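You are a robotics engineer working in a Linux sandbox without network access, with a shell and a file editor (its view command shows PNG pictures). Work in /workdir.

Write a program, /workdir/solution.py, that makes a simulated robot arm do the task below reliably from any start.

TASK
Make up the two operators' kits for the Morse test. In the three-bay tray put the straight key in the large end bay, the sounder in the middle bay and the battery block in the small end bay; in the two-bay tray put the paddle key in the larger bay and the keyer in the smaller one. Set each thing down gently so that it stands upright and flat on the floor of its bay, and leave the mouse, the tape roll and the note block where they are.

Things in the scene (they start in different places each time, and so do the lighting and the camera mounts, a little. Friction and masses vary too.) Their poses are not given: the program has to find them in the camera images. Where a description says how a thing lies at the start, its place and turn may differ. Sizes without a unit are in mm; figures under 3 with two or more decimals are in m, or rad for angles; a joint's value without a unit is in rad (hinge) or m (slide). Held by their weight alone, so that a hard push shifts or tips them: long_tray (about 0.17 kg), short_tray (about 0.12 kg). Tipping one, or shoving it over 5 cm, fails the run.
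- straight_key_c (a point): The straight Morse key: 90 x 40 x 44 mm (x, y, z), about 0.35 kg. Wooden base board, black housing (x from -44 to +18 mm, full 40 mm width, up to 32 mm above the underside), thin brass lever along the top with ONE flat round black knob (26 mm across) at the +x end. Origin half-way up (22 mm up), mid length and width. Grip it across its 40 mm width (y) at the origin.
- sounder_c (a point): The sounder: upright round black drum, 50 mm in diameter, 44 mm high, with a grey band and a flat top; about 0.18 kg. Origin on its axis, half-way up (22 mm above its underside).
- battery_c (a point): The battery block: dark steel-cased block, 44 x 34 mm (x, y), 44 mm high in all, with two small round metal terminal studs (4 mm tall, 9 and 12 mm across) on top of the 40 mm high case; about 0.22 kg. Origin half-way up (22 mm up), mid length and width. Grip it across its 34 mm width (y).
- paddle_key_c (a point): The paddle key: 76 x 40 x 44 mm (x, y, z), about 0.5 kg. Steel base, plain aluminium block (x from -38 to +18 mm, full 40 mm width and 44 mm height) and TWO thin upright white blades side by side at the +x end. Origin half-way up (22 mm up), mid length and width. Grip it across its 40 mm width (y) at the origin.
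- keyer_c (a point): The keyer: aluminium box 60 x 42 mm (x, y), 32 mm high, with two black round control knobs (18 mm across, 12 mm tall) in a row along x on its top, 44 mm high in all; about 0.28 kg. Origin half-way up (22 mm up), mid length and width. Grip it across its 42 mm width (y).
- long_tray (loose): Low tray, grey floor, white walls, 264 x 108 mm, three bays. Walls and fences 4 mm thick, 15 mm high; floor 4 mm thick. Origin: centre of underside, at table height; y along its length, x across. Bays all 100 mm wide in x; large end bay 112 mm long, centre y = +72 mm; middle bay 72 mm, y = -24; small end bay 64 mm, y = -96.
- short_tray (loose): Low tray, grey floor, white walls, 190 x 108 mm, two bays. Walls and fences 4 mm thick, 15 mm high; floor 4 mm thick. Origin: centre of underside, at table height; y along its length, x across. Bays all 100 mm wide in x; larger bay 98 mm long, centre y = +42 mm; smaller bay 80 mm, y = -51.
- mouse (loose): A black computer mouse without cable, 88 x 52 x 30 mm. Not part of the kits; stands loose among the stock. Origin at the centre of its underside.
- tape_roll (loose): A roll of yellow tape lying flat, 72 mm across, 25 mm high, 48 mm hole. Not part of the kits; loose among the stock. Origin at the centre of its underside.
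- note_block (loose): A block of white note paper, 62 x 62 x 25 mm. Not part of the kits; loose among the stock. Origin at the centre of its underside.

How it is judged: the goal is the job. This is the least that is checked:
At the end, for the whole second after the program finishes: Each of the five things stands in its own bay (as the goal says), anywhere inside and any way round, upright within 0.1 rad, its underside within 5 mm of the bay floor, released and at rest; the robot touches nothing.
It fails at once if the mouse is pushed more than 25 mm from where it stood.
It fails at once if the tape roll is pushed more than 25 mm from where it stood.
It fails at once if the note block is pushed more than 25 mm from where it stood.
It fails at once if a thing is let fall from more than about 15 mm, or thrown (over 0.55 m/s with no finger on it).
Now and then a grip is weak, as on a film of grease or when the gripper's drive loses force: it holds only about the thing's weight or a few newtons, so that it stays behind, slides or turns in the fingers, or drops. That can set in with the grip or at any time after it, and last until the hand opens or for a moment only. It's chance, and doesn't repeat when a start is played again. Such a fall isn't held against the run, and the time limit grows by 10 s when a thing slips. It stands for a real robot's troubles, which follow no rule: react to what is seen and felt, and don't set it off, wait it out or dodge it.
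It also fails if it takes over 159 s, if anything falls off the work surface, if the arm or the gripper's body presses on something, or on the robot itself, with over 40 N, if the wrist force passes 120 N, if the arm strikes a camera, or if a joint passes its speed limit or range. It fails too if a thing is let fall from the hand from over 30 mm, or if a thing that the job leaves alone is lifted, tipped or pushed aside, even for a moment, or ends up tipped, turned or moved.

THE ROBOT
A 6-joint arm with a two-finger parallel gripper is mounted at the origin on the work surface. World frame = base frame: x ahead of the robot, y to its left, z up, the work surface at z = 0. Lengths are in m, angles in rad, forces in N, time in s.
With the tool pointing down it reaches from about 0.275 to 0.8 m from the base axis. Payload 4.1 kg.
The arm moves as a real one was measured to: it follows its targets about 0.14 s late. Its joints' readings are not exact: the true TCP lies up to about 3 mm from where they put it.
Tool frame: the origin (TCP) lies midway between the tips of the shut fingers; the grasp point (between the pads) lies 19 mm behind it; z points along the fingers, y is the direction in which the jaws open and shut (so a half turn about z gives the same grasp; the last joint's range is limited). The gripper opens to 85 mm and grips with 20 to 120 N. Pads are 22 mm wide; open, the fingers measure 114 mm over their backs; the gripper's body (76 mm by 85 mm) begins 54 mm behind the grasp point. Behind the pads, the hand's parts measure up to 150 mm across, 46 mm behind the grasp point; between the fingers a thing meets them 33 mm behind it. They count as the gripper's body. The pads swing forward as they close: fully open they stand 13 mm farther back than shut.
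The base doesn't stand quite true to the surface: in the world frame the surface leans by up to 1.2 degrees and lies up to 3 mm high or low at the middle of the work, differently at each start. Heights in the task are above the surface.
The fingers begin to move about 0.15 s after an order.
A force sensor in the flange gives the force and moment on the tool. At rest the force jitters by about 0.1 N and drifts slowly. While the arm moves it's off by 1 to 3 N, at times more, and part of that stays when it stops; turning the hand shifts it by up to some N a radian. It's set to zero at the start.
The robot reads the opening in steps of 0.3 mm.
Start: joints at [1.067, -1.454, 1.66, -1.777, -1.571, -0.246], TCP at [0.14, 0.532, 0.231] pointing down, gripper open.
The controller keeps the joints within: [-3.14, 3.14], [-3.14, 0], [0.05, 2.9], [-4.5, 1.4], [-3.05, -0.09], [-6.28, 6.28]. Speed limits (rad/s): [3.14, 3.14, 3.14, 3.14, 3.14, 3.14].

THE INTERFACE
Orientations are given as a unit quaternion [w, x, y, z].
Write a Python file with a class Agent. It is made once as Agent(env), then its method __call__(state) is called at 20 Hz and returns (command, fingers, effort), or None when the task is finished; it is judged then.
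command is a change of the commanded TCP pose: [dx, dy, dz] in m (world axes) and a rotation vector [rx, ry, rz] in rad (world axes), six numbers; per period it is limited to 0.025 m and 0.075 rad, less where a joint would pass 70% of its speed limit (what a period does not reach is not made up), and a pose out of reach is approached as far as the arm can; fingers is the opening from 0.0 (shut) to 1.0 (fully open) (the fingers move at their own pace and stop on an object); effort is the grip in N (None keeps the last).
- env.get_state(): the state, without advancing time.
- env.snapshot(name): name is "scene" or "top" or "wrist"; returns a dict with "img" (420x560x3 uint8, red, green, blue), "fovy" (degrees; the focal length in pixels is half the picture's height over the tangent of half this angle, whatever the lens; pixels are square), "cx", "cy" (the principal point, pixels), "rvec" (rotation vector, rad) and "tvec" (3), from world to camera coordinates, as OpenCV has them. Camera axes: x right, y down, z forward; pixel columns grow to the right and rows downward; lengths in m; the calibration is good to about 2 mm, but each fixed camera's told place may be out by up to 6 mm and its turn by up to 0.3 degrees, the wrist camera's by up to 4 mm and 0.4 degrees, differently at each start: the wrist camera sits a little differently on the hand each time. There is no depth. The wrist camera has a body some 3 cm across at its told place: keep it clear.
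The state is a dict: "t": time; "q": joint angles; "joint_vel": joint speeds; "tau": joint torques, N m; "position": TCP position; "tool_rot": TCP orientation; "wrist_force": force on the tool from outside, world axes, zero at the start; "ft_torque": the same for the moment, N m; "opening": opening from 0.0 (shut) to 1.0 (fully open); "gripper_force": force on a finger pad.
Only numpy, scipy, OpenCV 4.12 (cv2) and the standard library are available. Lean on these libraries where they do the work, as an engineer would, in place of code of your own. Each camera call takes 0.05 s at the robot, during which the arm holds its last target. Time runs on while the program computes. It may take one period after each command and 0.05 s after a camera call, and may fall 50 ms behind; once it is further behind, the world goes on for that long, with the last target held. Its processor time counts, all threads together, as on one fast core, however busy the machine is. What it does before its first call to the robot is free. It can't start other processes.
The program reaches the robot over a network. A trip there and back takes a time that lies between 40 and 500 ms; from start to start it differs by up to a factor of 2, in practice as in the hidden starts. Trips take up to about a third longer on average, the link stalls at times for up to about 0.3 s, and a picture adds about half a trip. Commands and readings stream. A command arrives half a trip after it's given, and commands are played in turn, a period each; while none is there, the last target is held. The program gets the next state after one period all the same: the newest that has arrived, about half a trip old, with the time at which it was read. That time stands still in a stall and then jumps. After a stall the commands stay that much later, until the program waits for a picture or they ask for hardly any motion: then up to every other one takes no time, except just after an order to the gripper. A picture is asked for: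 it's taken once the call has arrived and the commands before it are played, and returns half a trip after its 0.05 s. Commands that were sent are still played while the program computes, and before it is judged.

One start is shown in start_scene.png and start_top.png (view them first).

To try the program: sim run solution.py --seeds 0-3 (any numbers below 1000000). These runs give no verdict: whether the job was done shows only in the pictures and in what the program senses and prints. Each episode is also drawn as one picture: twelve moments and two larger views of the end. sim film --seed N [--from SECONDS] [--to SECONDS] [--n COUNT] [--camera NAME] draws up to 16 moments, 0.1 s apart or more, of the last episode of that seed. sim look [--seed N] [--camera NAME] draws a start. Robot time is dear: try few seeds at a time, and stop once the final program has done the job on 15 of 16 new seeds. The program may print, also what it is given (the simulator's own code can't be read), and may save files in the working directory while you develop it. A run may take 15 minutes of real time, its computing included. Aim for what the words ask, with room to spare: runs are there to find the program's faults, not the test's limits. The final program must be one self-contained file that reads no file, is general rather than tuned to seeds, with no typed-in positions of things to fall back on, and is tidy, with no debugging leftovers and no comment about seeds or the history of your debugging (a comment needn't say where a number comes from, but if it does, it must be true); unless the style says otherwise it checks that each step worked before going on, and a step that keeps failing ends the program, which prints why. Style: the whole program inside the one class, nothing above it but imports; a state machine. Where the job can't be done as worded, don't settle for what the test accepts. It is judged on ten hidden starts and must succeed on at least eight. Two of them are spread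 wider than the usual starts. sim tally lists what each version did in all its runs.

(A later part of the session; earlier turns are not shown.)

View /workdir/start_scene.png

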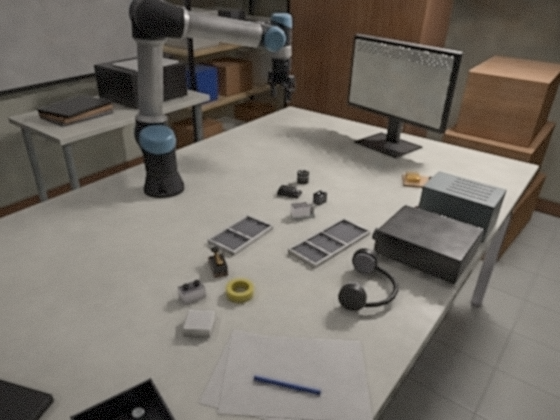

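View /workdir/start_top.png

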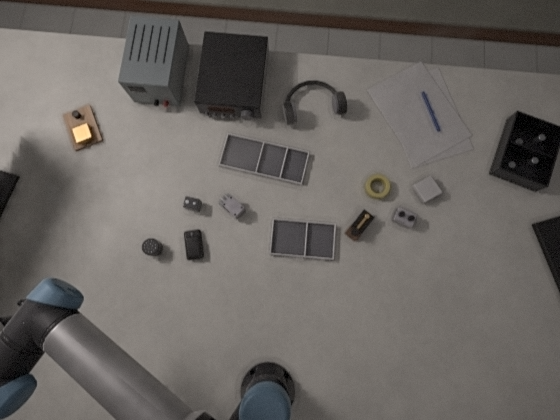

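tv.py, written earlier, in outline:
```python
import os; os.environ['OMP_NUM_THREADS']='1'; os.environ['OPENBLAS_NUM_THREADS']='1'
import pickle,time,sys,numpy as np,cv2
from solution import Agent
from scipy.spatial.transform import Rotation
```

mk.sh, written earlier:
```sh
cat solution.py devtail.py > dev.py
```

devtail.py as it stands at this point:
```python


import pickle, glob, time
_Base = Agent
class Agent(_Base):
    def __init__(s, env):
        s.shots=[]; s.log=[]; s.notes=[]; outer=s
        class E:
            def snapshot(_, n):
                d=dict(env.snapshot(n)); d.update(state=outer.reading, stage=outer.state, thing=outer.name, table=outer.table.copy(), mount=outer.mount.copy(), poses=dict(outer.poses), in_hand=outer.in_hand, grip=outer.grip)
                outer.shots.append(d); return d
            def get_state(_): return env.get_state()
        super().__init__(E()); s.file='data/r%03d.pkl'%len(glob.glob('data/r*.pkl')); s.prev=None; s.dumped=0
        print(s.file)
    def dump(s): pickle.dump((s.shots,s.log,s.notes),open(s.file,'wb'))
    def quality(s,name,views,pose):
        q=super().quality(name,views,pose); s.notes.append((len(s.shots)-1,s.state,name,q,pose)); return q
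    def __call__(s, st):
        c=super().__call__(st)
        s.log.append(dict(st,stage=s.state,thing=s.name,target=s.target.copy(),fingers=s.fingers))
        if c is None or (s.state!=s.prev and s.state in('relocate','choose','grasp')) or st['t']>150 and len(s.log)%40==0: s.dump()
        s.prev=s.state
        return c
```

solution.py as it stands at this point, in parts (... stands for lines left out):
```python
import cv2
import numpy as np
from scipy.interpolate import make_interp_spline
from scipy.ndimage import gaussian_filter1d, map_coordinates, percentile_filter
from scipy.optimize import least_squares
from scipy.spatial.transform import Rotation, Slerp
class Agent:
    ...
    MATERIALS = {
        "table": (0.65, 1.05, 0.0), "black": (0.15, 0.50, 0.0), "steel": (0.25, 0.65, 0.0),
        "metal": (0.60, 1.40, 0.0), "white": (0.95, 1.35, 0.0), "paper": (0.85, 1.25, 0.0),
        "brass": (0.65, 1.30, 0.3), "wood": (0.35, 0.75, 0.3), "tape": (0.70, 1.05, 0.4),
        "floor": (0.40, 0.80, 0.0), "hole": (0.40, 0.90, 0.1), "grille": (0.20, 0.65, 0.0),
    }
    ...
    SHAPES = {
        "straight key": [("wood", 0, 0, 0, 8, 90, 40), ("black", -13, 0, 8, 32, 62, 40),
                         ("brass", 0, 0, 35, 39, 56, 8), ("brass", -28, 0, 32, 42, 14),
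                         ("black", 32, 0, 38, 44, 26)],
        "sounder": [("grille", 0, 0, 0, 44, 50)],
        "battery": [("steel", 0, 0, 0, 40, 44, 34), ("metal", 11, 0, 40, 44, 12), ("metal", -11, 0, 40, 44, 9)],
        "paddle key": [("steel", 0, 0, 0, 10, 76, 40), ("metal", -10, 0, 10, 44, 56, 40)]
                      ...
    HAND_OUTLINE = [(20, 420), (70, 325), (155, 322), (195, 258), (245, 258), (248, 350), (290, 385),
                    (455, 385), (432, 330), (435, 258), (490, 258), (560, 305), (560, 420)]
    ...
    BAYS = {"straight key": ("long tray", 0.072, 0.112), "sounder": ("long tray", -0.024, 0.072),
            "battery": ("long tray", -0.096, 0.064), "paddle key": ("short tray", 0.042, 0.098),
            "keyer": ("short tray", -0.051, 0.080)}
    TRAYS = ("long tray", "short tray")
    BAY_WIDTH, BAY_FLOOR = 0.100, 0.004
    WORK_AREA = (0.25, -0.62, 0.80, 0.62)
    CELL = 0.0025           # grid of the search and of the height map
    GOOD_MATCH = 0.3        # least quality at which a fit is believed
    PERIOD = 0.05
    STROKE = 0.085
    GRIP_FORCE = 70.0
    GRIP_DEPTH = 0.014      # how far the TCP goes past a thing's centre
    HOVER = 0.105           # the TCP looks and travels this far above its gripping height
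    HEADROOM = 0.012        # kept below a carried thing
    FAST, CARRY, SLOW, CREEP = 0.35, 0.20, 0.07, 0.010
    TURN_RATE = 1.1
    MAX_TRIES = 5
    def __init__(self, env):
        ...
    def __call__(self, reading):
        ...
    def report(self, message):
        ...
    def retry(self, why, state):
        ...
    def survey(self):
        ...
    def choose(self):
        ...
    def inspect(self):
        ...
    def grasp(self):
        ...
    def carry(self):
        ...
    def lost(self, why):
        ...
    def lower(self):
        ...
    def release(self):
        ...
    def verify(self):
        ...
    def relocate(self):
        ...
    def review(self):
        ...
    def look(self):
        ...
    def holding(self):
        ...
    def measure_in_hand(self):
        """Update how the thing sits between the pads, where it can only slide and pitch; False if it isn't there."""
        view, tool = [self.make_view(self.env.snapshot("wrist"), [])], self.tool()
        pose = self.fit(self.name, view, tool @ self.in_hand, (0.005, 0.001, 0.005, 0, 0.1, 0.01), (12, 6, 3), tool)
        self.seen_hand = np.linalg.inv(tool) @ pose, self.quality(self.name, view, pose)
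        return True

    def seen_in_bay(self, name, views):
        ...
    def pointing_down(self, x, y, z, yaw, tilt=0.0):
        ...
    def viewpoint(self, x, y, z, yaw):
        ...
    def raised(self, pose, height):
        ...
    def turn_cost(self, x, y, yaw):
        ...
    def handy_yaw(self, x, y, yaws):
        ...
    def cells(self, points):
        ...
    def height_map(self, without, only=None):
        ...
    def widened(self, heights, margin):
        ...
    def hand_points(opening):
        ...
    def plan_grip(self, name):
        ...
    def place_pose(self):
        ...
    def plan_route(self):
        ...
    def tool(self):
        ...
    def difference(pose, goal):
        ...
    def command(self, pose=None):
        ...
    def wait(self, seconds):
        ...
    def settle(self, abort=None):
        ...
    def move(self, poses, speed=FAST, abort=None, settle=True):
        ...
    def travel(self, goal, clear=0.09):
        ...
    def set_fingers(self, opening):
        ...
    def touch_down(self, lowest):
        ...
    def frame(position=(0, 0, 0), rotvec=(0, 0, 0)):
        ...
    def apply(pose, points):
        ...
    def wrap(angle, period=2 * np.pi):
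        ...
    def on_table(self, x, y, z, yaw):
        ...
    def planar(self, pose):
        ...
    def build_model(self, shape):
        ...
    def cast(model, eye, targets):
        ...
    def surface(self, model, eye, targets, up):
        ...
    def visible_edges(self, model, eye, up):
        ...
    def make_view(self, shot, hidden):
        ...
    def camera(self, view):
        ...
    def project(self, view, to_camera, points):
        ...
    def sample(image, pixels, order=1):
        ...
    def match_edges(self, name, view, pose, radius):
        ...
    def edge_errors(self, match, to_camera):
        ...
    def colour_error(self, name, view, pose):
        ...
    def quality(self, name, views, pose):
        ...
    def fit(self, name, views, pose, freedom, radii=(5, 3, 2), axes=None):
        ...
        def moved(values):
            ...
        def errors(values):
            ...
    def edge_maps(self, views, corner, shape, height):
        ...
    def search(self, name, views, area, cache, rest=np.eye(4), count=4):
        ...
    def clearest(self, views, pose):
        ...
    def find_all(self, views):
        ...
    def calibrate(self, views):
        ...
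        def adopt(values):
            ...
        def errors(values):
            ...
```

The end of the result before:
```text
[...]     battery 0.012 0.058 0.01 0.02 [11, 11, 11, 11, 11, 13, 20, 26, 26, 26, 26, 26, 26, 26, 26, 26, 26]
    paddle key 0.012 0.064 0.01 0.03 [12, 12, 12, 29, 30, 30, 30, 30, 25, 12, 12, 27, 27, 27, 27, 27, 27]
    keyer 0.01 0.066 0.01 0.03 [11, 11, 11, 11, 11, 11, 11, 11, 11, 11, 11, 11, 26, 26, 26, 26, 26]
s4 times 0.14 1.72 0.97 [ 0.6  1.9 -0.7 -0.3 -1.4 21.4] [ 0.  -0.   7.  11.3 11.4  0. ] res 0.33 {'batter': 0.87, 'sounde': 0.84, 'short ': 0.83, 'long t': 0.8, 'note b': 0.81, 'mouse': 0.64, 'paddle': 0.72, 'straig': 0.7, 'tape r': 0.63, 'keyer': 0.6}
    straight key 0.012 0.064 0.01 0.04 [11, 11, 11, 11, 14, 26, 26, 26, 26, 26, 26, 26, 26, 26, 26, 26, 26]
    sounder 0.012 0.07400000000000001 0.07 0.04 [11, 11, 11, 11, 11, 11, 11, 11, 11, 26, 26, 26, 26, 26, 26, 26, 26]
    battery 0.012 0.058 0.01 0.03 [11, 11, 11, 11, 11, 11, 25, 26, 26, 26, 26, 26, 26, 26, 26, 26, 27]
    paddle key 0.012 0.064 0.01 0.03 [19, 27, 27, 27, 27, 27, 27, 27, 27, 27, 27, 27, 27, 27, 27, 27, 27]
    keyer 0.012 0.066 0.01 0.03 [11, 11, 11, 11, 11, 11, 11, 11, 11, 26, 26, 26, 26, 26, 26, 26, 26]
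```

```bash
cd /workdir; sed -i 's/(0.005, 0.001, 0.005, 0, 0.1, 0.01)/(0.005, 0.001, 0.005, 0, 0.1, 0.02)/' solution.py; rm part_*.py vis.py tk.py; sh mk.sh; time sim run dev.py --seeds 1
```

```text
seed 1: ran (90.07 s, 3.88 s of it while the program computed)
  peaks (forces smoothed over 0.04 s; joint_speed as a share of its limit): {'wrist_N': 26.76, 'joint_speed': 0.5}
  printed:
    data/r000.pkl
     28.3 s: straight key: stands in its bay
     41.3 s: battery: stands in its bay
     54.5 s: keyer: stands in its bay
     69.0 s: paddle key: stands in its bay
     84.2 s: sounder: stands in its bay
     88.6 s: both kits are complete
seed 1 drawn, picture: /workdir/pics/film_7_1.png
1 run

real	1m43.891s
user	0m0.037s
sys	0m0.012s
```

View /workdir/pics/film_7_1.png

```bash
cd /workdir; cat > an.py <<'E'
from tv import *
def load(k): return pickle.load(open('data/r%03d.pkl'%int(k),'rb'))
def sheet(k,stages=None,idx=None,cols=4,s=.9):
    shots,log,notes=load(k); a=Agent(None); ims=[]
    for i,r in enumerate(shots):
        if (stages and r['stage'] not in stages) or (idx and i not in idx): continue
        a.mount=r['mount']; a.table=r['table']; v=a.make_view(r,[])
        ns=[n for n in notes if n[0]==i and n[1]!='survey']; best={}
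        for n in ns:
            if n[2] not in best or n[3]>best[n[2]][3]: best[n[2]]=n
        im=draw(a,r,v,{n[2]:n[4] for n in best.values()},1.8); im=cv2.resize(cv2.convertScaleAbs(im,alpha=1.4),None,fx=s/1.8,fy=s/1.8,interpolation=cv2.INTER_AREA)
        cv2.putText(im,'%d %.1f %s %s'%(i,r['state']['t'],r['stage'],' '.join('%.2f'%n[3] for n in best.values())),(5,20),0,.6,(0,0,255),2); ims.append(im)
    while len(ims)%cols: ims.append(ims[0]*0)
    cv2.imwrite('m.png',np.vstack([np.hstack(ims[i:i+cols]) for i in range(0,len(ims),cols)]))
def trace(k,t0,t1,step=1):
    shots,log,notes=load(k); a=Agent(None); a.table=shots[-1]['table']
    for l in log[::step]:
        if t0<=l['t']<=t1: print('%.2f %-8s'%(l['t'],l['stage']),(a.apply(np.linalg.inv(a.table),l['position'])*1e3).round(1),'lead %.1f'%(1e3*(l['target'][2,3]-l['position'][2])),'F',l['wrist_force'].round(1),'M',l['ft_torque'].round(2),'op %.1f/%.0f g %.1f'%(l['opening']*85,l['fingers']*85,l['gripper_force']))
def summary(k):
    shots,log,notes=load(k); a=Agent(None)
    for i,st,n,q,p in notes:
        r=shots[i]; a.table=r['table']; a.reading=r['state']
        if st=='survey' or st=='relocate': continue
        if st in('carry','lower'):
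            c=a.models[n]['centre']; h=np.linalg.inv(a.tool())@p; x='hand %s rot %s'%(((a.apply(h,c)-a.apply(r['in_hand'],c))*1e3).round(1),(a.difference(r['in_hand'],h)[3:]*1e3).round())
        elif n in a.BAYS and st in('verify','review'):
            t=[m for m in notes if m[0]==i and m[2]==a.BAYS[n][0]][-1][4]; L=np.linalg.inv(t)@p; x='bay %s'%((L[:3,3]-(0,a.BAYS[n][1],.004))*1e3).round(1)
        else: x='moved %s'%((a.planar(p)-a.planar(r['poses'][n]))*1e3).round(1)
        print(i,'%.1f'%r['state']['t'],st,n,'%.2f'%q,x)
E
python3 -c "
from an import *
summary(0); trace(0,18.5,28,2); sheet(0,('carry','inspect','verify','review'))"
```

View /workdir/m.png

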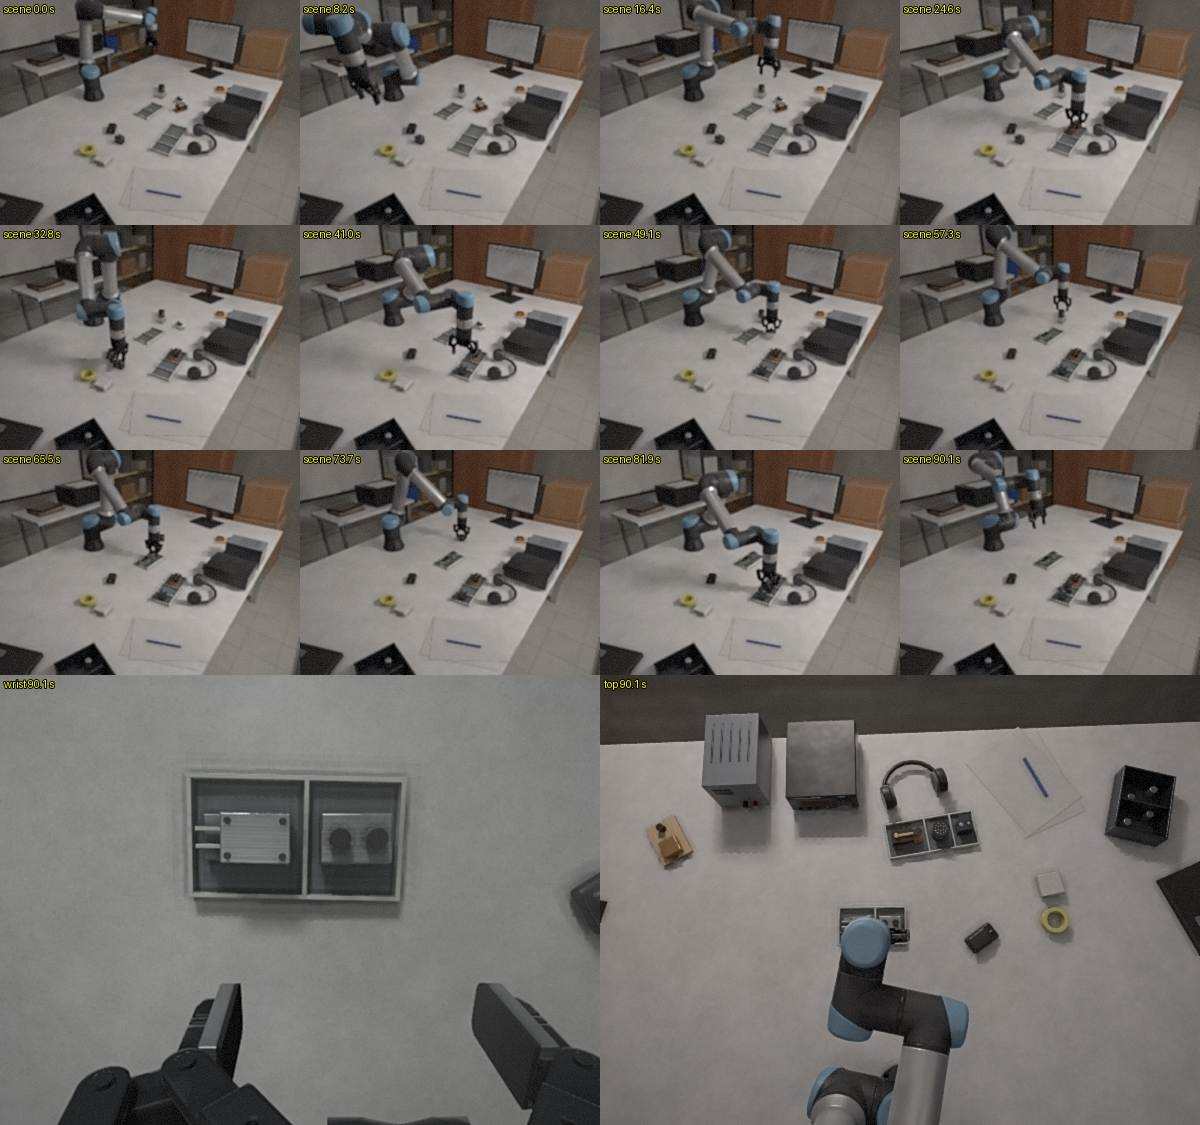

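```text
6 17.3 inspect straight key 0.70 moved [-0.9 -1.7 -2.  -1.9]
7 21.0 carry straight key 0.56 hand [ 0.9  0.9 -1.3] rot [-0.  7. -4.]
8 24.3 carry straight key 0.28 hand [ 0.5  1.1 -0.4] rot [-0. -8. -4.]
9 28.3 verify long tray 0.71 moved [-1.8 -2.2  0.   1.9]
9 28.3 verify straight key 0.47 bay [ 1.8  2.1 -2.4]
10 30.8 inspect battery 0.89 moved [-0.5 -1.5 -1.5  1.1]
11 34.4 carry battery 0.77 hand [-1.2  1.4 -0.2] rot [ -0.  -4. -19.]
12 37.1 carry battery 0.53 hand [-1.8  1.5  0.6] rot [ -0.  -1. -24.]
13 41.3 verify long tray 0.73 moved [-0.8  0.2  0.   0.9]
13 41.3 verify battery 0.60 bay [ 0.3 -0.3 -1.6]
14 43.9 inspect keyer 0.58 moved [ 0.  -1.9 -5.3  9.9]
15 47.6 carry keyer 0.37 hand [ 1.2  0.6 -2.2] rot [-0.  1. -6.]
16 50.3 carry keyer 0.47 hand [ 1.8  0.8 -2.8] rot [  0. -18. -18.]
17 54.5 verify short tray 0.73 moved [-1.1 -0.8 -0.   0.9]
17 54.5 verify keyer 0.60 bay [ 1.   0.6 -1.4]
18 56.5 inspect paddle key 0.66 moved [ 0.2 -1.3 -0.5 -3.6]
19 61.2 carry paddle key 0.53 hand [-0.4  1.6  1. ] rot [  0. -20.   3.]
20 64.1 carry paddle key 0.54 hand [-0.1  1.1  0.5] rot [ -0. -15.   5.]
21 69.0 verify short tray 0.66 moved [ 0.2 -0.5  0.  -1.8]
21 69.0 verify paddle key 0.65 bay [-0.4  0.2 -0.1]
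22 71.0 inspect sounder 0.86 moved [-1.3 -0.2 -5.5 15.6]
23 74.8 carry sounder 0.62 hand [ 0.1  1.6 -2.3] rot [  0. -21.  -0.]
24 79.4 carry sounder 0.53 hand [-0.   1.8 -1.3] rot [  0. -17.  -1.]
25 84.2 verify long tray 0.74 moved [ 0.5 -0.4 -0.  -0.6]
25 84.2 verify sounder 0.43 bay [-1.  -0.9 -1.7]
26 86.7 review long tray 0.72 moved [ 1.6  1.7  0.  -1.2]
26 86.7 review straight key 0.51 bay [ 1.2  0.6 10.9]
26 86.7 review long tray 0.72 moved [ 1.6  1.8 -0.  -1.2]
26 86.7 review sounder 0.55 bay [-1.6 -1.3 -0. ]
26 86.7 review long tray 0.72 moved [ 1.6  1.8 -0.  -1.2]
26 86.7 review battery 0.59 bay [ 0.1 -1.8 -4.4]
27 88.6 review short tray 0.74 moved [1.6 1.6 0.  0.8]
27 88.6 review paddle key 0.78 bay [-0.4  0.  -0.1]
27 88.6 review short tray 0.74 moved [1.6 1.6 0.  0.8]
27 88.6 review keyer 0.68 bay [ 0.8 -0.6 -0.7]
18.58 grasp    [595.8 204.6  56. ] lead -5.5 F [-3.9  6.4  0.5] M [ 0.04 -0.01 -0.12] op 64.1/64 g 0.0
18.69 grasp    [595.8 204.6  55.3] lead -11.6 F [-3.4  6.1  0.8] M [ 0.03 -0.01 -0.12] op 64.1/64 g 0.0
18.78 grasp    [595.9 204.6  52.7] lead -15.9 F [-4.8  7.   1.1] M [ 0.03 -0.01 -0.12] op 64.1/64 g 0.0
18.89 grasp    [595.9 204.6  46.7] lead -16.9 F [-4.4  6.1  1.4] M [ 0.03 -0.01 -0.13] op 64.1/64 g 0.0
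18.98 grasp    [595.8 204.6  40.6] lead -17.8 F [-4.4  7.   0.4] M [ 0.02 -0.01 -0.11] op 64.1/64 g 0.0
19.09 grasp    [595.8 204.6  33.1] lead -17.3 F [-3.8  6.1  0.1] M [ 0.03 -0.01 -0.11] op 64.1/64 g 0.0
19.19 grasp    [595.8 204.6  26.1] lead -16.7 F [-4.2  5.9  0.1] M [ 0.03 -0.   -0.11] op 64.1/64 g 0.0
19.28 grasp    [595.8 204.6  19.7] lead -13.4 F [-3.   6.4 -0.3] M [ 0.03 -0.01 -0.11] op 64.1/64 g 0.0
19.38 grasp    [595.8 204.6  13.1] lead -7.1 F [-3.3  6.1  0.1] M [ 0.03 -0.01 -0.11] op 64.1/64 g 0.0
19.48 grasp    [595.7 204.6   8.4] lead -2.4 F [-4.1  5.6 -0.2] M [ 0.03 -0.01 -0.12] op 64.1/64 g 0.0
19.59 grasp    [595.7 204.6   6.5] lead -0.5 F [-3.9  6.   0.1] M [ 0.03 -0.01 -0.12] op 64.1/64 g 0.0
19.69 grasp    [595.8 204.6   6.1] lead -0.1 F [-4.1  6.1  0.7] M [ 0.03 -0.01 -0.11] op 64.1/0 g 0.0
19.78 grasp    [595.8 204.6   6. ] lead -0.0 F [-4.1  6.1  0.5] M [ 0.03 -0.01 -0.13] op 64.1/0 g 0.0
19.89 grasp    [595.8 204.6   6. ] lead -0.0 F [-4.   6.5 -0.1] M [ 0.02 -0.01 -0.12] op 60.5/0 g 0.0
19.99 grasp    [595.8 204.6   6. ] lead 0.0 F [-4.   6.2  0.2] M [ 0.04 -0.01 -0.12] op 45.8/0 g 0.0
20.08 grasp    [596.1 204.7   6.5] lead -0.4 F [-3.4  6.4  3.7] M [ 0.06 -0.22 -0.12] op 38.6/0 g 73.5
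20.18 grasp    [596.1 204.7   6.5] lead -0.4 F [-3.9  6.2  4.1] M [ 0.05 -0.02 -0.11] op 38.6/0 g 73.6
20.29 carry    [596.1 204.7   6.5] lead 0.6 F [-3.9  6.6  4.2] M [ 0.06 -0.01 -0.12] op 38.6/0 g 73.6
20.38 carry    [596.1 204.7   6.5] lead 5.0 F [-2.9  6.5  3.6] M [ 0.09 -0.17 -0.11] op 38.6/0 g 73.6
20.49 carry    [595.7 204.6   6.7] lead 10.7 F [-4.   6.2 -4.3] M [ 0.02  0.01 -0.12] op 38.6/0 g 72.9
20.59 carry    [595.4 204.5   9.4] lead 10.8 F [-4.1  5.5 -4.1] M [ 0.02 -0.01 -0.11] op 38.6/0 g 72.8
20.69 carry    [595.5 204.6  14.4] lead 6.1 F [-4.2  6.  -3.2] M [ 0.02 -0.   -0.12] op 38.6/0 g 72.8
20.79 carry    [595.6 204.6  18.2] lead 2.3 F [-4.   6.6 -2.9] M [ 0.02 -0.01 -0.12] op 38.6/0 g 72.8
20.88 carry    [595.6 204.6  19.6] lead 0.8 F [-4.2  5.9 -4.1] M [ 0.03 -0.02 -0.12] op 38.6/0 g 72.8
20.99 carry    [595.6 204.6  20. ] lead 0.4 F [-3.7  6.4 -4.3] M [ 0.03 -0.01 -0.12] op 38.6/0 g 72.8
21.23 carry    [595.5 204.6  20.1] lead 0.4 F [-3.8  6.6 -4.1] M [ 0.02 -0.02 -0.11] op 38.6/0 g 72.8
21.33 carry    [595.5 204.6  20.1] lead 0.4 F [-3.8  6.4 -4. ] M [ 0.03 -0.01 -0.12] op 38.6/0 g 72.8
21.44 carry    [595.7 204.2  20.1] lead 0.3 F [-4.1  6.4 -4. ] M [ 0.06  0.01 -0.11] op 38.6/0 g 72.8
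21.53 carry    [596.4 202.7  20.1] lead 0.2 F [-4.7  7.4 -3.3] M [ 0.1   0.02 -0.12] op 38.6/0 g 72.8
21.64 carry    [598.7 197.2  20.1] lead 0.1 F [-3.8  7.7 -3.3] M [ 0.15  0.06 -0.12] op 38.6/0 g 72.8
21.73 carry    [602.6 188.2  20.1] lead 0.0 F [-4.1  6.1 -1.5] M [ 0.14  0.04 -0.12] op 38.6/0 g 72.9
21.84 carry    [609.1 173.4  20.1] lead 0.0 F [-4.   6.6 -2.6] M [ 0.1   0.03 -0.13] op 38.6/0 g 72.9
21.94 carry    [616.1 157.1  20.1] lead 0.1 F [-3.7  6.8 -4.3] M [ 0.06  0.01 -0.12] op 38.6/0 g 72.9
22.04 carry    [623.8 139.3  20.1] lead 5.8 F [-3.8  5.8 -3.5] M [ 0.02 -0.   -0.12] op 38.6/0 g 72.9
22.14 carry    [631.5 121.2  20.5] lead 13.8 F [-3.4  7.3 -5.3] M [-0.01 -0.04 -0.11] op 38.6/0 g 72.9
22.24 carry    [638.7 104.1  24.7] lead 10.4 F [-3.6  6.8 -4.3] M [-0.01  0.   -0.11] op 38.6/0 g 72.9
22.34 carry    [646.1  87.6  31.3] lead 3.8 F [-6.   5.5 -1.7] M [ 0.05  0.   -0.11] op 38.6/0 g 72.9
22.44 carry    [653.7  70.1  34.2] lead 0.8 F [-3.3  5.3 -2.2] M [ 0.03 -0.   -0.11] op 38.6/0 g 72.9
22.54 carry    [661.4  52.   34.9] lead 0.2 F [-4.9  5.5 -3.6] M [ 0.01 -0.01 -0.11] op 38.6/0 g 72.9
22.63 carry    [668.5  35.2  34.9] lead 0.1 F [-6.   4.  -2.6] M [ 0.02 -0.01 -0.1 ] op 38.6/0 g 72.9
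22.74 carry    [677.   15.5  35. ] lead 0.1 F [-5.3  3.8 -3.6] M [-0.01 -0.02 -0.1 ] op 38.6/0 g 72.9
22.83 carry    [683.8  -0.4  35. ] lead 0.1 F [-5.1  5.7 -2.7] M [-0.05 -0.04 -0.1 ] op 38.6/0 g 72.9
22.94 carry    [690.6 -16.5  35.1] lead 0.2 F [-5.   5.1 -2.3] M [-0.11 -0.07 -0.1 ] op 38.6/0 g 72.9
23.04 carry    [694.9 -26.7  35. ] lead 0.4 F [-5.1  4.4 -4.1] M [-0.13 -0.07 -0.1 ] op 38.6/0 g 72.9
23.13 carry    [697.1 -31.8  34.9] lead 0.4 F [-5.6  4.6 -4.4] M [-0.08 -0.04 -0.1 ] op 38.6/0 g 72.9
23.23 carry    [698.  -34.1  34.9] lead 0.5 F [-4.9  4.9 -3.4] M [-0.03 -0.03 -0.09] op 38.6/0 g 72.9
23.33 carry    [698.3 -34.7  35. ] lead 0.4 F [-5.6  5.3 -3.2] M [-0.01 -0.02 -0.09] op 38.6/0 g 72.9
23.43 carry    [698.4 -34.9  35. ] lead 0.4 F [-5.5  5.3 -3.4] M [ 0.   -0.02 -0.1 ] op 38.6/0 g 72.9
23.54 carry    [698.4 -34.9  35. ] lead 0.4 F [-5.4  5.4 -3.3] M [ 0.   -0.01 -0.1 ] op 38.6/0 g 72.9
23.64 carry    [698.4 -34.9  35. ] lead 0.4 F [-5.4  5.2 -3.4] M [ 0.01 -0.01 -0.1 ] op 38.6/0 g 72.9
23.74 carry    [698.4 -34.9  35. ] lead 0.4 F [-5.4  5.3 -3.6] M [ 0.01 -0.02 -0.1 ] op 38.6/0 g 72.9
23.83 carry    [698.4 -34.9  35. ] lead 0.4 F [-5.3  5.  -3.3] M [ 0.01 -0.01 -0.09] op 38.6/0 g 72.9
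23.94 carry    [698.4 -34.9  35. ] lead 0.4 F [-4.9  5.4 -3.6] M [ 0.01 -0.01 -0.1 ] op 38.6/0 g 72.9
24.04 carry    [698.4 -34.9  35. ] lead 0.4 F [-5.3  5.4 -3.5] M [ 0.01 -0.01 -0.1 ] op 38.6/0 g 72.9
24.14 carry    [698.4 -34.9  35. ] lead 0.4 F [-5.2  5.6 -3.7] M [ 0.   -0.01 -0.1 ] op 38.6/0 g 72.9
24.23 carry    [698.4 -34.9  35. ] lead 0.4 F [-5.3  5.3 -3.4] M [ 0.01 -0.01 -0.1 ] op 38.6/0 g 72.9
24.47 lower    [698.4 -34.9  35. ] lead -0.1 F [-5.5  5.3 -3.3] M [ 0.01 -0.01 -0.1 ] op 38.6/0 g 72.9
24.57 lower    [698.4 -34.9  35. ] lead -2.3 F [-5.5  5.2 -3.4] M [ 0.   -0.01 -0.1 ] op 38.6/0 g 72.9
24.67 lower    [698.5 -34.9  34.4] lead -5.1 F [-5.3  5.5 -3.2] M [ 0.01 -0.01 -0.1 ] op 38.6/0 g 72.9
24.76 lower    [698.5 -34.9  32.8] lead -6.9 F [-4.7  5.6 -3.7] M [-0.   -0.01 -0.1 ] op 38.6/0 g 72.9
24.86 lower    [698.5 -34.9  29.8] lead -7.4 F [-4.9  4.7 -2.8] M [-0.   -0.01 -0.1 ] op 38.6/0 g 72.9
24.96 lower    [698.4 -34.9  26.4] lead -6.4 F [-4.8  5.1 -3.8] M [ 0.01 -0.02 -0.1 ] op 38.6/0 g 72.9
25.07 lower    [698.4 -34.9  22.8] lead -3.4 F [-5.   4.7 -3.2] M [ 0.   -0.02 -0.1 ] op 38.6/0 g 72.9
25.17 lower    [698.4 -34.9  20.4] lead -0.9 F [-5.1  5.  -2.9] M [-0.01 -0.02 -0.1 ] op 38.6/0 g 72.9
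25.27 lower    [698.4 -34.9  19.3] lead -0.4 F [-5.1  4.9 -2.9] M [-0.   -0.01 -0.1 ] op 38.6/0 g 72.9
25.36 lower    [698.4 -34.9  19.1] lead -1.1 F [-5.3  5.3 -3.2] M [ 0.   -0.01 -0.1 ] op 38.6/0 g 72.9
25.46 lower    [698.4 -34.9  18.6] lead -1.7 F [-5.4  4.9 -3.1] M [ 0.   -0.02 -0.1 ] op 38.6/0 g 72.9
25.57 lower    [698.4 -34.9  17.7] lead -1.8 F [-5.3  5.1 -3.2] M [ 0.   -0.01 -0.1 ] op 38.6/0 g 72.9
25.67 lower    [698.4 -34.9  16.8] lead -1.9 F [-4.9  5.  -3.2] M [ 0.   -0.01 -0.1 ] op 38.6/0 g 72.9
25.76 lower    [698.4 -34.9  15.9] lead -2.0 F [-5.2  4.9 -3.3] M [-0.   -0.02 -0.1 ] op 38.6/0 g 72.9
25.86 lower    [698.4 -34.9  14.9] lead -2.0 F [-5.2  5.3 -3.2] M [-0.   -0.01 -0.1 ] op 38.6/0 g 72.9
25.96 lower    [698.4 -34.9  13.9] lead -2.0 F [-5.   5.  -3.1] M [ 0.   -0.02 -0.09] op 38.6/0 g 72.9
26.07 lower    [698.4 -34.9  12.8] lead -1.9 F [-4.7  4.7 -3.1] M [ 0.   -0.01 -0.1 ] op 38.6/0 g 72.9
26.17 lower    [698.4 -34.9  11.8] lead -1.9 F [-5.5  5.2 -3.4] M [ 0.01 -0.01 -0.1 ] op 38.6/0 g 72.9
26.26 lower    [698.5 -34.9  11. ] lead -0.3 F [-5.5  5.2  1.3] M [ 0.04  0.15 -0.1 ] op 38.6/0 g 73.1
26.37 release  [698.9 -35.   10.8] lead -0.1 F [-9.2  5.9 10.9] M [ 0.24  0.94 -0.1 ] op 38.6/56 g 74.4
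26.46 release  [698.9 -35.   10.9] lead -0.2 F [-5.2  4.9  3.5] M [ 0.07 -0.08 -0.09] op 38.6/56 g 73.5
26.56 release  [698.7 -34.9  10.7] lead -0.0 F [-5.7  4.7 -0.2] M [ 0.02  0.03 -0.1 ] op 43.1/56 g 0.0
26.67 release  [698.7 -35.   10.7] lead 0.5 F [-5.2  4.8  0.6] M [ 0.02 -0.01 -0.09] op 55.7/56 g 0.0
26.76 release  [698.7 -35.   10.7] lead 5.5 F [-5.2  4.9  0.3] M [ 0.01 -0.01 -0.1 ] op 56.0/56 g 0.0
26.80 release  [698.7 -34.9  10.8] lead 17.5 F [-5.5  4.6  0.5] M [ 0.02 -0.01 -0.1 ] op 56.0/56 g 0.0
26.97 release  [698.7 -34.9  14.2] lead 27.8 F [-5.5  5.1  0.3] M [ 0.03 -0.01 -0.1 ] op 56.0/56 g 0.0
27.07 release  [698.5 -34.9  17. ] lead 35.8 F [-5.5  5.3 -0.7] M [ 0.03 -0.01 -0.1 ] op 56.0/56 g 0.0
27.17 release  [698.5 -34.9  25.5] lead 30.1 F [-5.3  5.1 -0.5] M [ 0.03 -0.01 -0.09] op 56.0/56 g 0.0
27.27 release  [698.7 -35.   37.9] lead 17.9 F [-5.6  5.   0.3] M [ 0.03 -0.01 -0.1 ] op 56.0/85 g 0.0
27.37 release  [698.9 -35.   48.7] lead 8.6 F [-5.7  4.7  0.9] M [ 0.04 -0.01 -0.09] op 56.0/85 g 0.0
27.47 release  [698.8 -35.   54. ] lead 9.7 F [-5.6  4.7 -0.4] M [ 0.03 -0.01 -0.1 ] op 56.0/85 g 0.0
27.57 release  [698.7 -35.   55.9] lead 21.5 F [-5.6  5.  -0.4] M [ 0.04 -0.   -0.1 ] op 61.7/85 g 0.0
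27.67 release  [698.5 -35.   59.1] lead 35.5 F [-4.8  4.4 -0.4] M [ 0.03 -0.01 -0.09] op 75.5/85 g 0.0
27.77 release  [698.5 -35.   67.5] lead 40.5 F [-5.8  4.8 -1.4] M [ 0.03 -0.01 -0.09] op 84.8/85 g 0.0
27.87 release  [698.6 -35.   81.5] lead 32.8 F [-6.6  4.8 -1.1] M [ 0.04 -0.   -0.09] op 85.1/85 g 0.0
27.97 release  [698.8 -35.   96.8] lead 18.8 F [-5.5  5.   0.2] M [ 0.02 -0.01 -0.09] op 85.1/85 g 0.0
```

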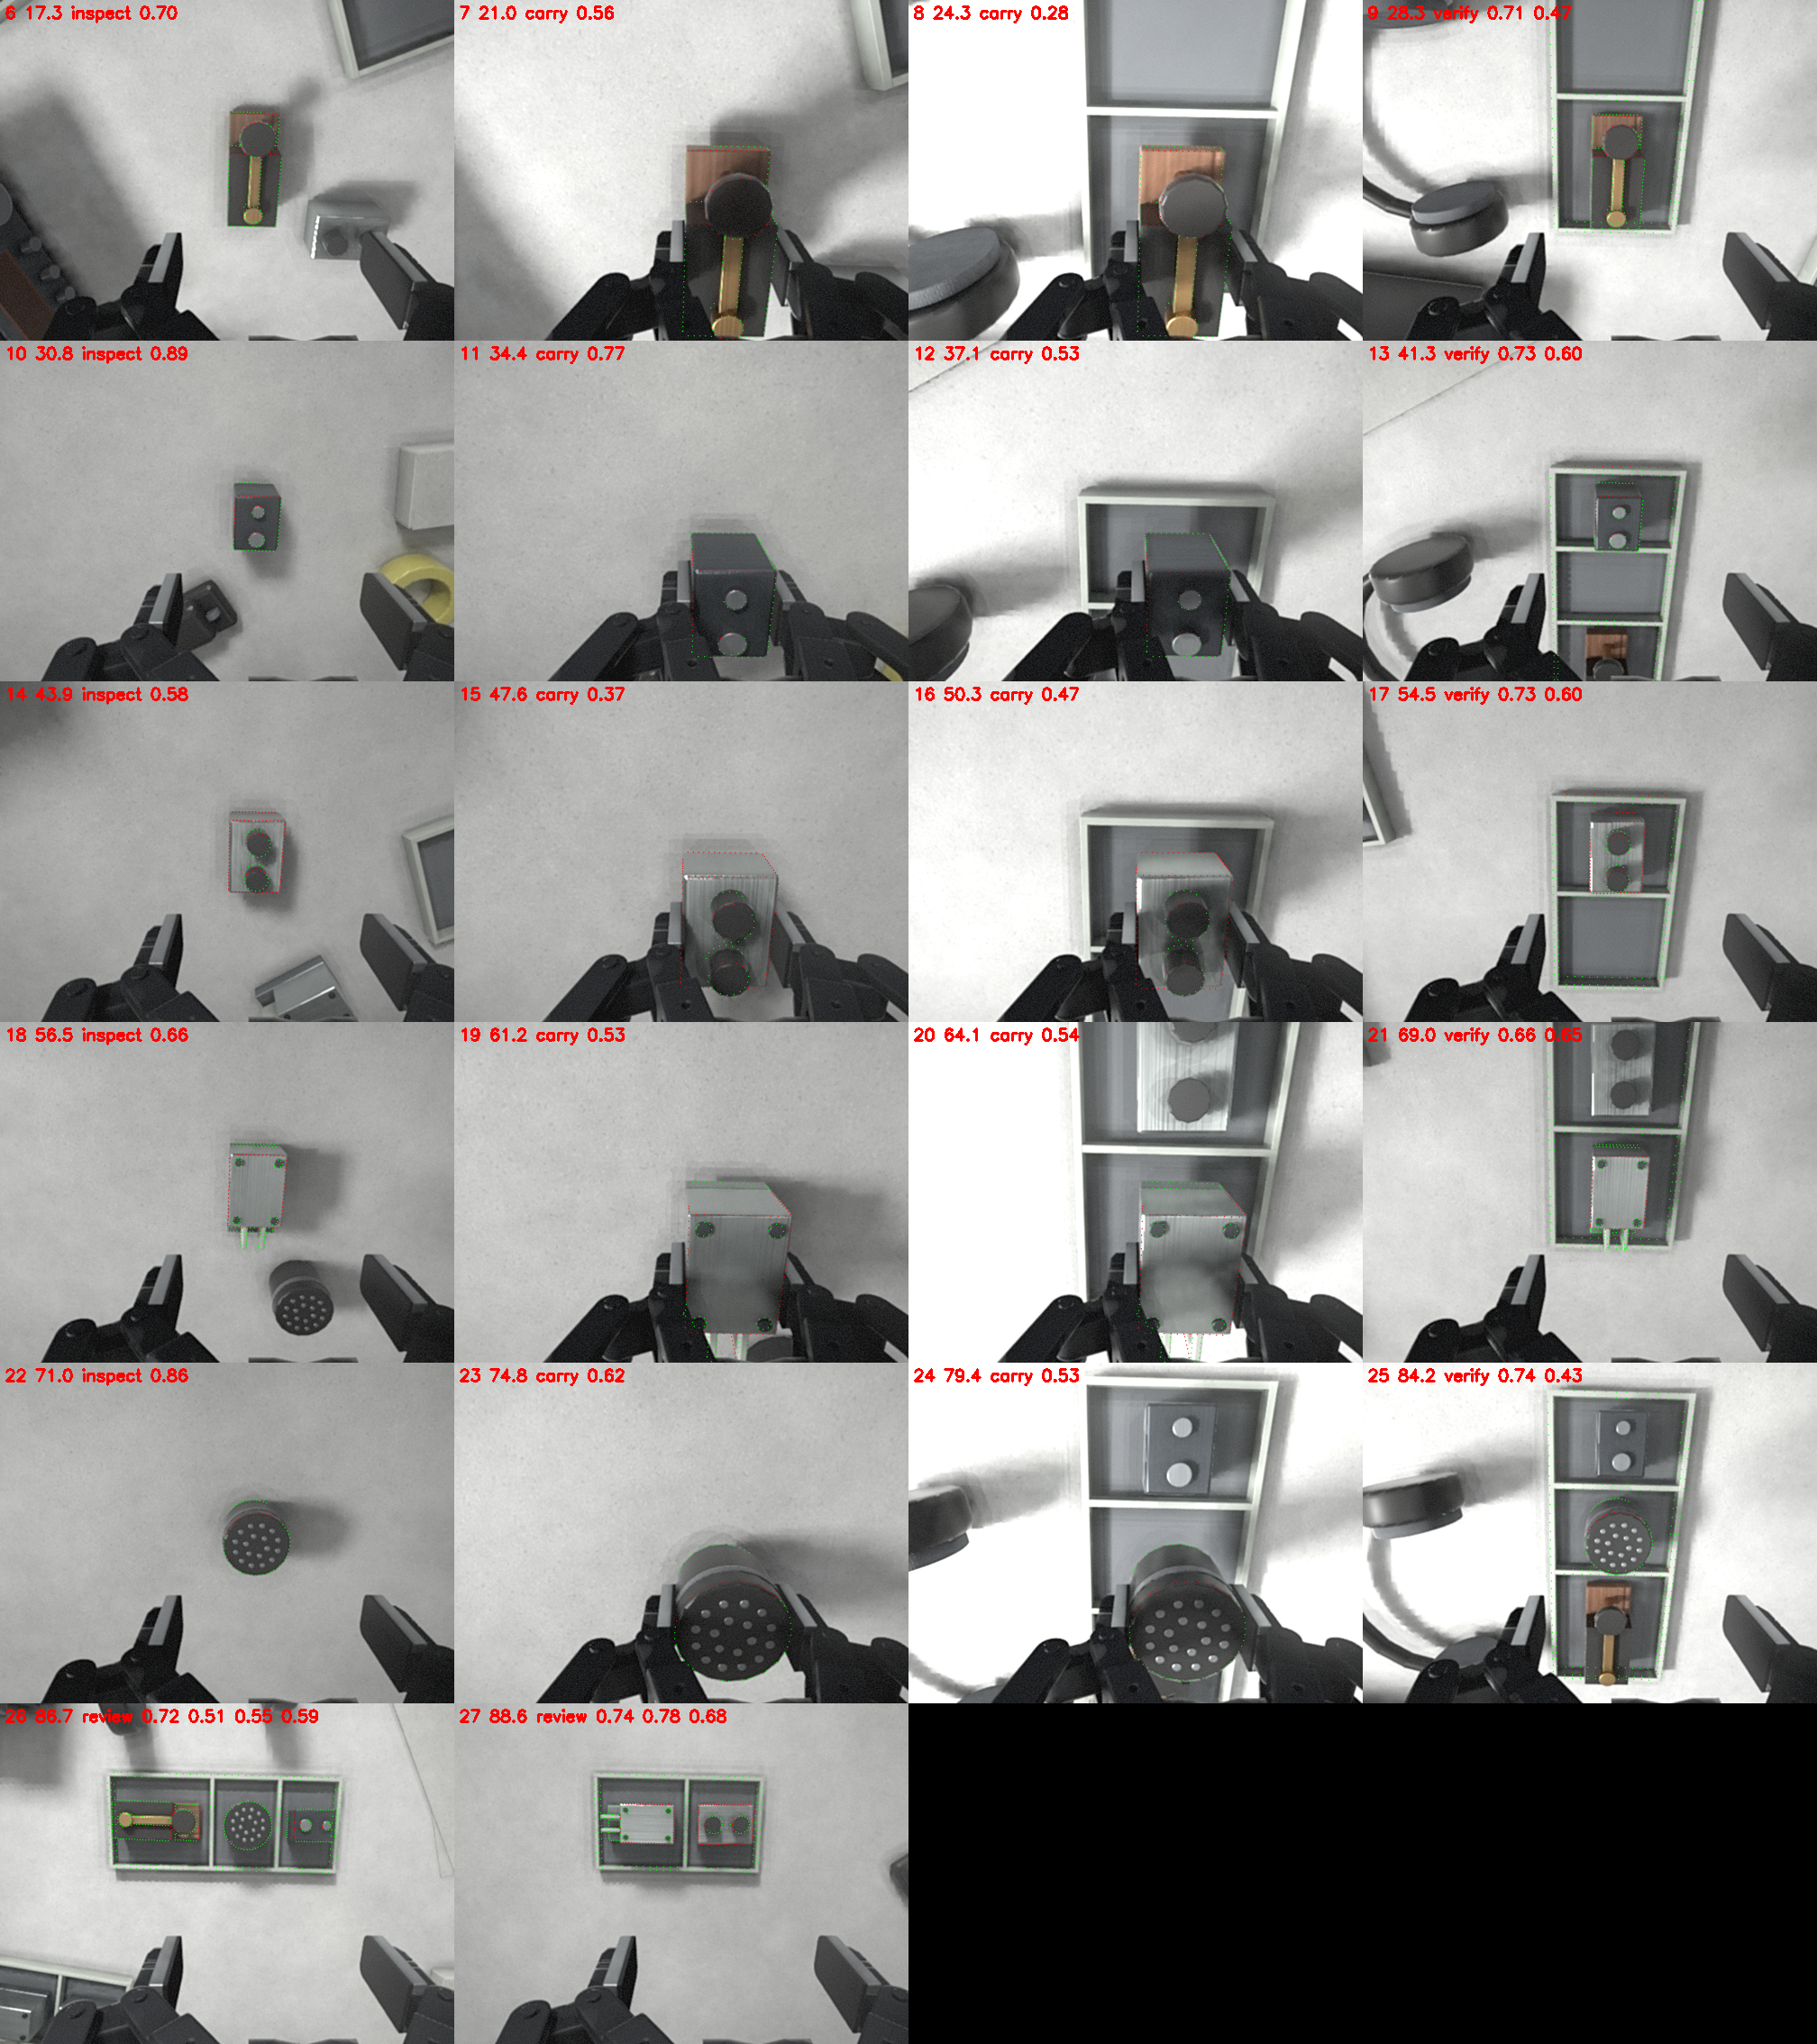

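```bash
cd /workdir; python3 -c "
from an import *
shots,log,notes=load(0); a=Agent(None)
for i in (22,23,24):
    r=shots[i]; a.mount=r['mount']; v=a.make_view(r,[]); p=[n for n in notes if n[0]==i][0][4]
    tc=a.camera(v)@p; e=np.linalg.inv(tc)[:3,3]; d=e[:2]/np.linalg.norm(e[:2])*.025
    print(i,a.sample(v['tone'],a.project(v,tc,[(*d,z/1000) for z in range(0,46,2)])).round(2))
for l0,l1 in zip(log,log[1:]):
    if l0['stage']=='lower' and l1['stage']=='release':
        a.table=shots[-1]['table']; print(l0['thing'],(a.apply(np.linalg.inv(a.table),l0['position'])*1e3).round(1), max(l['wrist_force'][2] for l in log if abs(l['t']-l0['t'])<.5))
f=np.array([(l['t'],np.linalg.norm(l['wrist_force'])) for l in log]); print(f[f[:,1]>13].round(1))
"
```

```text
22 [0.69 0.63 0.57 0.53 0.51 0.52 0.54 0.55 0.55 0.55 0.55 0.56 0.58 0.62 0.63 0.61 0.57 0.53 0.53 0.53 0.53 0.49 0.43]
23 [0.63 0.5  0.49 0.5  0.5  0.5  0.49 0.48 0.48 0.48 0.47 0.47 0.45 0.45 0.56 0.63 0.61 0.5  0.42 0.43 0.44 0.43 0.4 ]
24 [0.81 0.6  0.56 0.56 0.55 0.54 0.53 0.52 0.5  0.5  0.5  0.48 0.47 0.46 0.59 0.79 0.83 0.68 0.42 0.42 0.43 0.47 0.45]
straight key [698.5 -34.9  11. ] 10.861765570569013
battery [ 720.1 -203.8   10.4] 9.151270664453854
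keyer [443.5  22.2  16.1] 30.24469838306531
paddle key [444.3 114.7  12.4] 24.351329801679636
sounder [ 709.2 -131.9   14. ] 9.333455490693355
[[20.  13.9]
 [26.4 15.4]
 [39.4 13.3]
 [52.4 14.5]
 [52.5 25.9]
 [52.6 33.3]
 [52.6 22.1]
 [67.1 20.3]
 [67.1 27.8]
 [67.2 21.8]
 [73.8 19.5]
 [82.2 13.3]]
```

```bash
cd /workdir; python3 -c "
from an import *
trace(0,45.9,47.2,2); print(); trace(0,51.2,53.0,1); trace(0,73.3,74.3,2)
shots,log,notes=load(0); a=Agent(None); print(a.difference(np.eye(4),shots[-1]['table'])*1e3,a.difference(np.eye(4),shots[-1]['mount'])*1e3)
for r in shots:
  if r['stage']=='carry': print(r['thing'],(r['in_hand'][:3,3]*1e3).round(1))"
```

```text
45.91 grasp    [542.2 286.   20.7] lead -11.6 F [-5.5  0.9  0.3] M [-0.01 -0.02 -0.05] op 65.9/66 g 0.0
46.01 grasp    [542.2 286.   14.4] lead -5.7 F [-5.   0.5 -0.1] M [ 0.01 -0.01 -0.05] op 65.9/66 g 0.0
46.11 grasp    [542.1 286.   10.4] lead -1.7 F [-5.1  2.2 -0.1] M [ 0.   -0.01 -0.04] op 65.9/66 g 0.0
46.21 grasp    [542.1 286.    9.1] lead -0.4 F [-5.5  0.9  0.3] M [-0.01 -0.01 -0.04] op 65.9/66 g 0.0
46.30 grasp    [542.2 286.    8.8] lead -0.1 F [-5.5  1.1  0.6] M [-0.   -0.01 -0.04] op 65.9/0 g 0.0
46.41 grasp    [542.2 286.    8.7] lead -0.0 F [-5.6  1.4  0.8] M [-0.   -0.01 -0.04] op 65.9/0 g 0.0
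46.50 grasp    [542.2 286.    8.7] lead -0.0 F [-5.7  1.1  0.6] M [ 0.   -0.02 -0.04] op 61.4/0 g 0.0
46.61 grasp    [542.2 286.    8.7] lead 0.0 F [-5.5  1.   1. ] M [-0.   -0.01 -0.05] op 45.5/0 g 0.0
46.71 grasp    [542.5 286.1   9.1] lead -0.4 F [-5.1  1.3  4.4] M [-0.06  0.03 -0.02] op 40.4/0 g 74.0
46.81 carry    [542.5 286.1   9.1] lead -0.2 F [-5.2  0.8  4.3] M [-0.06 -0.02  0.01] op 40.4/0 g 72.8
46.91 carry    [542.3 286.1   8.9] lead 2.5 F [-5.1  1.2  0.3] M [ 0.05 -0.15 -0.05] op 41.3/0 g 26.3
47.01 carry    [542.1 286.    9. ] lead 8.5 F [-5.4  1.3 -1.2] M [ 0.07 -0.09 -0.05] op 41.3/0 g 19.6
47.11 carry    [542. 286.  11.] lead 12.6 F [-4.8  2.  -2.2] M [ 0.12 -0.05 -0.04] op 41.3/0 g 18.4

51.21 lower    [443.4  22.2  26.7] lead -1.3 F [-5.3  5.6 -3.4] M [ 0.02 -0.01 -0.11] op 40.1/0 g 78.1
51.26 lower    [443.4  22.2  26. ] lead -0.6 F [-5.3  5.7 -3.4] M [ 0.02 -0.01 -0.11] op 40.1/0 g 78.1
51.31 lower    [443.4  22.2  25.6] lead -0.2 F [-5.1  5.5 -2.9] M [ 0.02 -0.01 -0.1 ] op 40.1/0 g 78.1
51.36 lower    [443.4  22.2  25.4] lead -0.5 F [-4.9  5.  -2.6] M [ 0.02 -0.01 -0.11] op 40.1/0 g 78.1
51.40 lower    [443.4  22.2  25.3] lead -0.9 F [-5.   5.4 -2.5] M [ 0.02 -0.01 -0.1 ] op 40.1/0 g 78.1
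51.45 lower    [443.4  22.2  25.2] lead -1.3 F [-4.9  5.2 -2.4] M [ 0.02 -0.01 -0.11] op 40.1/0 g 78.1
51.50 lower    [443.4  22.2  25.1] lead -1.7 F [-4.8  5.4 -2.3] M [ 0.03 -0.01 -0.11] op 40.1/0 g 78.1
51.56 lower    [443.5  22.2  24.8] lead -1.9 F [-5.2  5.2 -2.7] M [ 0.03  0.   -0.1 ] op 40.1/0 g 78.1
51.61 lower    [443.5  22.2  24.4] lead -2.0 F [-5.   5.5 -2.6] M [ 0.03 -0.   -0.11] op 40.1/0 g 78.1
51.65 lower    [443.4  22.2  24. ] lead -2.1 F [-5.3  5.5 -2.4] M [ 0.02 -0.01 -0.1 ] op 40.1/0 g 78.1
51.71 lower    [443.4  22.2  23.5] lead -2.1 F [-4.9  5.5 -2.5] M [ 0.03 -0.01 -0.11] op 40.1/0 g 78.1
51.76 lower    [443.4  22.2  23. ] lead -2.1 F [-5.1  5.9 -2.2] M [ 0.02 -0.01 -0.11] op 40.1/0 g 78.1
51.80 lower    [443.4  22.2  22.6] lead -2.2 F [-4.8  5.7 -2.5] M [ 0.03 -0.01 -0.1 ] op 40.1/0 g 78.1
51.85 lower    [443.4  22.2  22.1] lead -2.2 F [-4.6  5.1 -1.9] M [ 0.02 -0.01 -0.1 ] op 40.1/0 g 78.1
51.90 lower    [443.4  22.2  21.6] lead -2.2 F [-5.1  5.2 -2.2] M [ 0.03 -0.01 -0.1 ] op 40.1/0 g 78.1
51.96 lower    [443.4  22.2  21. ] lead -2.1 F [-5.6  5.7 -2.5] M [ 0.03 -0.   -0.1 ] op 40.1/0 g 78.1
52.01 lower    [443.4  22.2  20.5] lead -2.1 F [-5.3  4.9 -2.4] M [ 0.03 -0.01 -0.1 ] op 40.1/0 g 78.1
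52.05 lower    [443.4  22.2  20.1] lead -2.2 F [-5.4  5.4 -2.5] M [ 0.03 -0.01 -0.1 ] op 40.1/0 g 78.1
52.10 lower    [443.4  22.2  19.6] lead -2.2 F [-4.9  4.8 -2.6] M [ 0.02 -0.   -0.11] op 40.1/0 g 78.1
52.16 lower    [443.4  22.2  19. ] lead -2.1 F [-4.8  5.5 -2.5] M [ 0.03 -0.01 -0.11] op 40.1/0 g 78.1
52.21 lower    [443.4  22.2  18.5] lead -2.1 F [-5.   5.2 -2.7] M [ 0.02 -0.   -0.1 ] op 40.1/0 g 78.1
52.26 lower    [443.4  22.2  18. ] lead -2.1 F [-5.1  5.2 -2.5] M [ 0.02 -0.   -0.1 ] op 40.1/0 g 78.1
52.31 lower    [443.4  22.2  17.5] lead -2.1 F [-5.   5.1 -2.3] M [ 0.02 -0.   -0.1 ] op 40.1/0 g 78.1
52.35 lower    [443.4  22.2  17.1] lead -2.2 F [-4.7  5.6 -2.6] M [ 0.02 -0.   -0.1 ] op 40.1/0 g 78.1
52.40 lower    [443.4  22.2  16.6] lead -2.2 F [-4.7  5.5 -2.4] M [ 0.03 -0.01 -0.11] op 40.1/0 g 78.1
52.45 lower    [443.5  22.2  16.1] lead -0.3 F [-8.1  6.2 10.3] M [ 0.22  1.02 -0.1 ] op 40.1/0 g 79.7
52.51 release  [443.9  22.1  16.1] lead -0.2 F [-11.4   6.9  22.3] M [ 0.44  2.05 -0.11] op 40.1/58 g 81.2
52.55 release  [444.1  22.   16. ] lead -0.1 F [-12.1   7.1  30.2] M [ 0.57  2.67 -0.11] op 40.1/58 g 82.1
52.61 release  [444.3  22.   16.1] lead -0.2 F [-8.9  5.9 19.3] M [ 0.33  1.53 -0.1 ] op 40.1/58 g 80.9
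52.66 release  [444.2  22.1  16.1] lead -0.3 F [-4.8  5.2  9.6] M [ 0.1   0.23 -0.09] op 40.1/58 g 79.6
52.71 release  [444.2  22.1  16.2] lead -0.3 F [-3.7  5.1  5.8] M [ 0.03 -0.34 -0.1 ] op 40.1/58 g 79.2
52.76 release  [443.8  22.1  15.9] lead -0.1 F [-5.1  5.8  0.4] M [ 0.03  0.02 -0.1 ] op 46.1/58 g 0.0
52.81 release  [443.7  22.2  15.8] lead 0.0 F [-4.8  5.1  0.6] M [ 0.03 -0.   -0.1 ] op 53.3/58 g 0.0
52.85 release  [443.7  22.2  15.8] lead 0.5 F [-4.9  5.3  0.8] M [ 0.03 -0.01 -0.1 ] op 57.5/58 g 0.0
52.91 release  [443.6  22.2  15.8] lead 2.0 F [-4.8  5.3  0.4] M [ 0.02 -0.01 -0.11] op 58.1/58 g 0.0
52.96 release  [443.6  22.2  15.8] lead 5.5 F [-4.8  5.1  0.5] M [ 0.02 -0.01 -0.1 ] op 58.1/58 g 0.0
73.37 grasp    [325.4 389.4   8.9] lead -0.4 F [-4.8  4.9  0.5] M [ 0.02 -0.01 -0.1 ] op 74.0/74 g 0.0
73.47 grasp    [325.4 389.4   8.6] lead -0.1 F [-5.   5.2  0.7] M [ 0.02 -0.01 -0.1 ] op 74.0/0 g 0.0
73.57 grasp    [325.4 389.5   8.5] lead -0.0 F [-5.2  5.3  0.6] M [ 0.01  0.   -0.1 ] op 74.0/0 g 0.0
73.67 grasp    [325.4 389.5   8.5] lead 0.0 F [-5.1  5.3  0.3] M [ 0.02 -0.   -0.1 ] op 68.3/0 g 0.0
73.69 grasp    [325.4 389.5   8.5] lead 0.0 F [-5.1  5.2  0.6] M [ 0.02 -0.01 -0.1 ] op 64.7/0 g 0.0
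73.86 grasp    [325.8 389.7   8.9] lead -0.4 F [-4.7  5.6  6.6] M [ 0.08  0.09 -0.1 ] op 48.2/0 g 72.8
73.96 grasp    [325.8 389.7   8.9] lead -0.4 F [-4.8  5.7  6.7] M [ 0.05  0.11 -0.11] op 48.2/0 g 72.8
74.06 carry    [325.8 389.7   8.9] lead 0.6 F [-4.7  5.5  6.8] M [ 0.06  0.11 -0.1 ] op 48.2/0 g 72.8
74.17 carry    [325.7 389.7   9. ] lead 5.0 F [-4.2  5.9  5.1] M [ 0.18 -0.08 -0.11] op 48.2/0 g 72.8
74.26 carry    [325.4 389.4   9.2] lead 11.4 F [-4.7  4.9 -2.4] M [ 0.    0.02 -0.1 ] op 48.2/0 g 72.3
[ 0.07835315 -0.0049344   7.81394706  1.08804526 17.27702686  0.        ] [-1.70193916  2.51497893  2.71314803 -0.01793866 -4.32570337 22.25890052]
straight key [0.2 0.  8.4]
straight key [0.2 0.  8.4]
battery [-0.1 -0.   8.2]
battery [-0.1 -0.   8.2]
keyer [-0.2  0.  14.4]
keyer [-0.2  0.  14.4]
paddle key [0.1 0.  8.4]
paddle key [0.1 0.  8.4]
sounder [ 0.2  0.  14.4]
sounder [ 0.2  0.  14.4]
```

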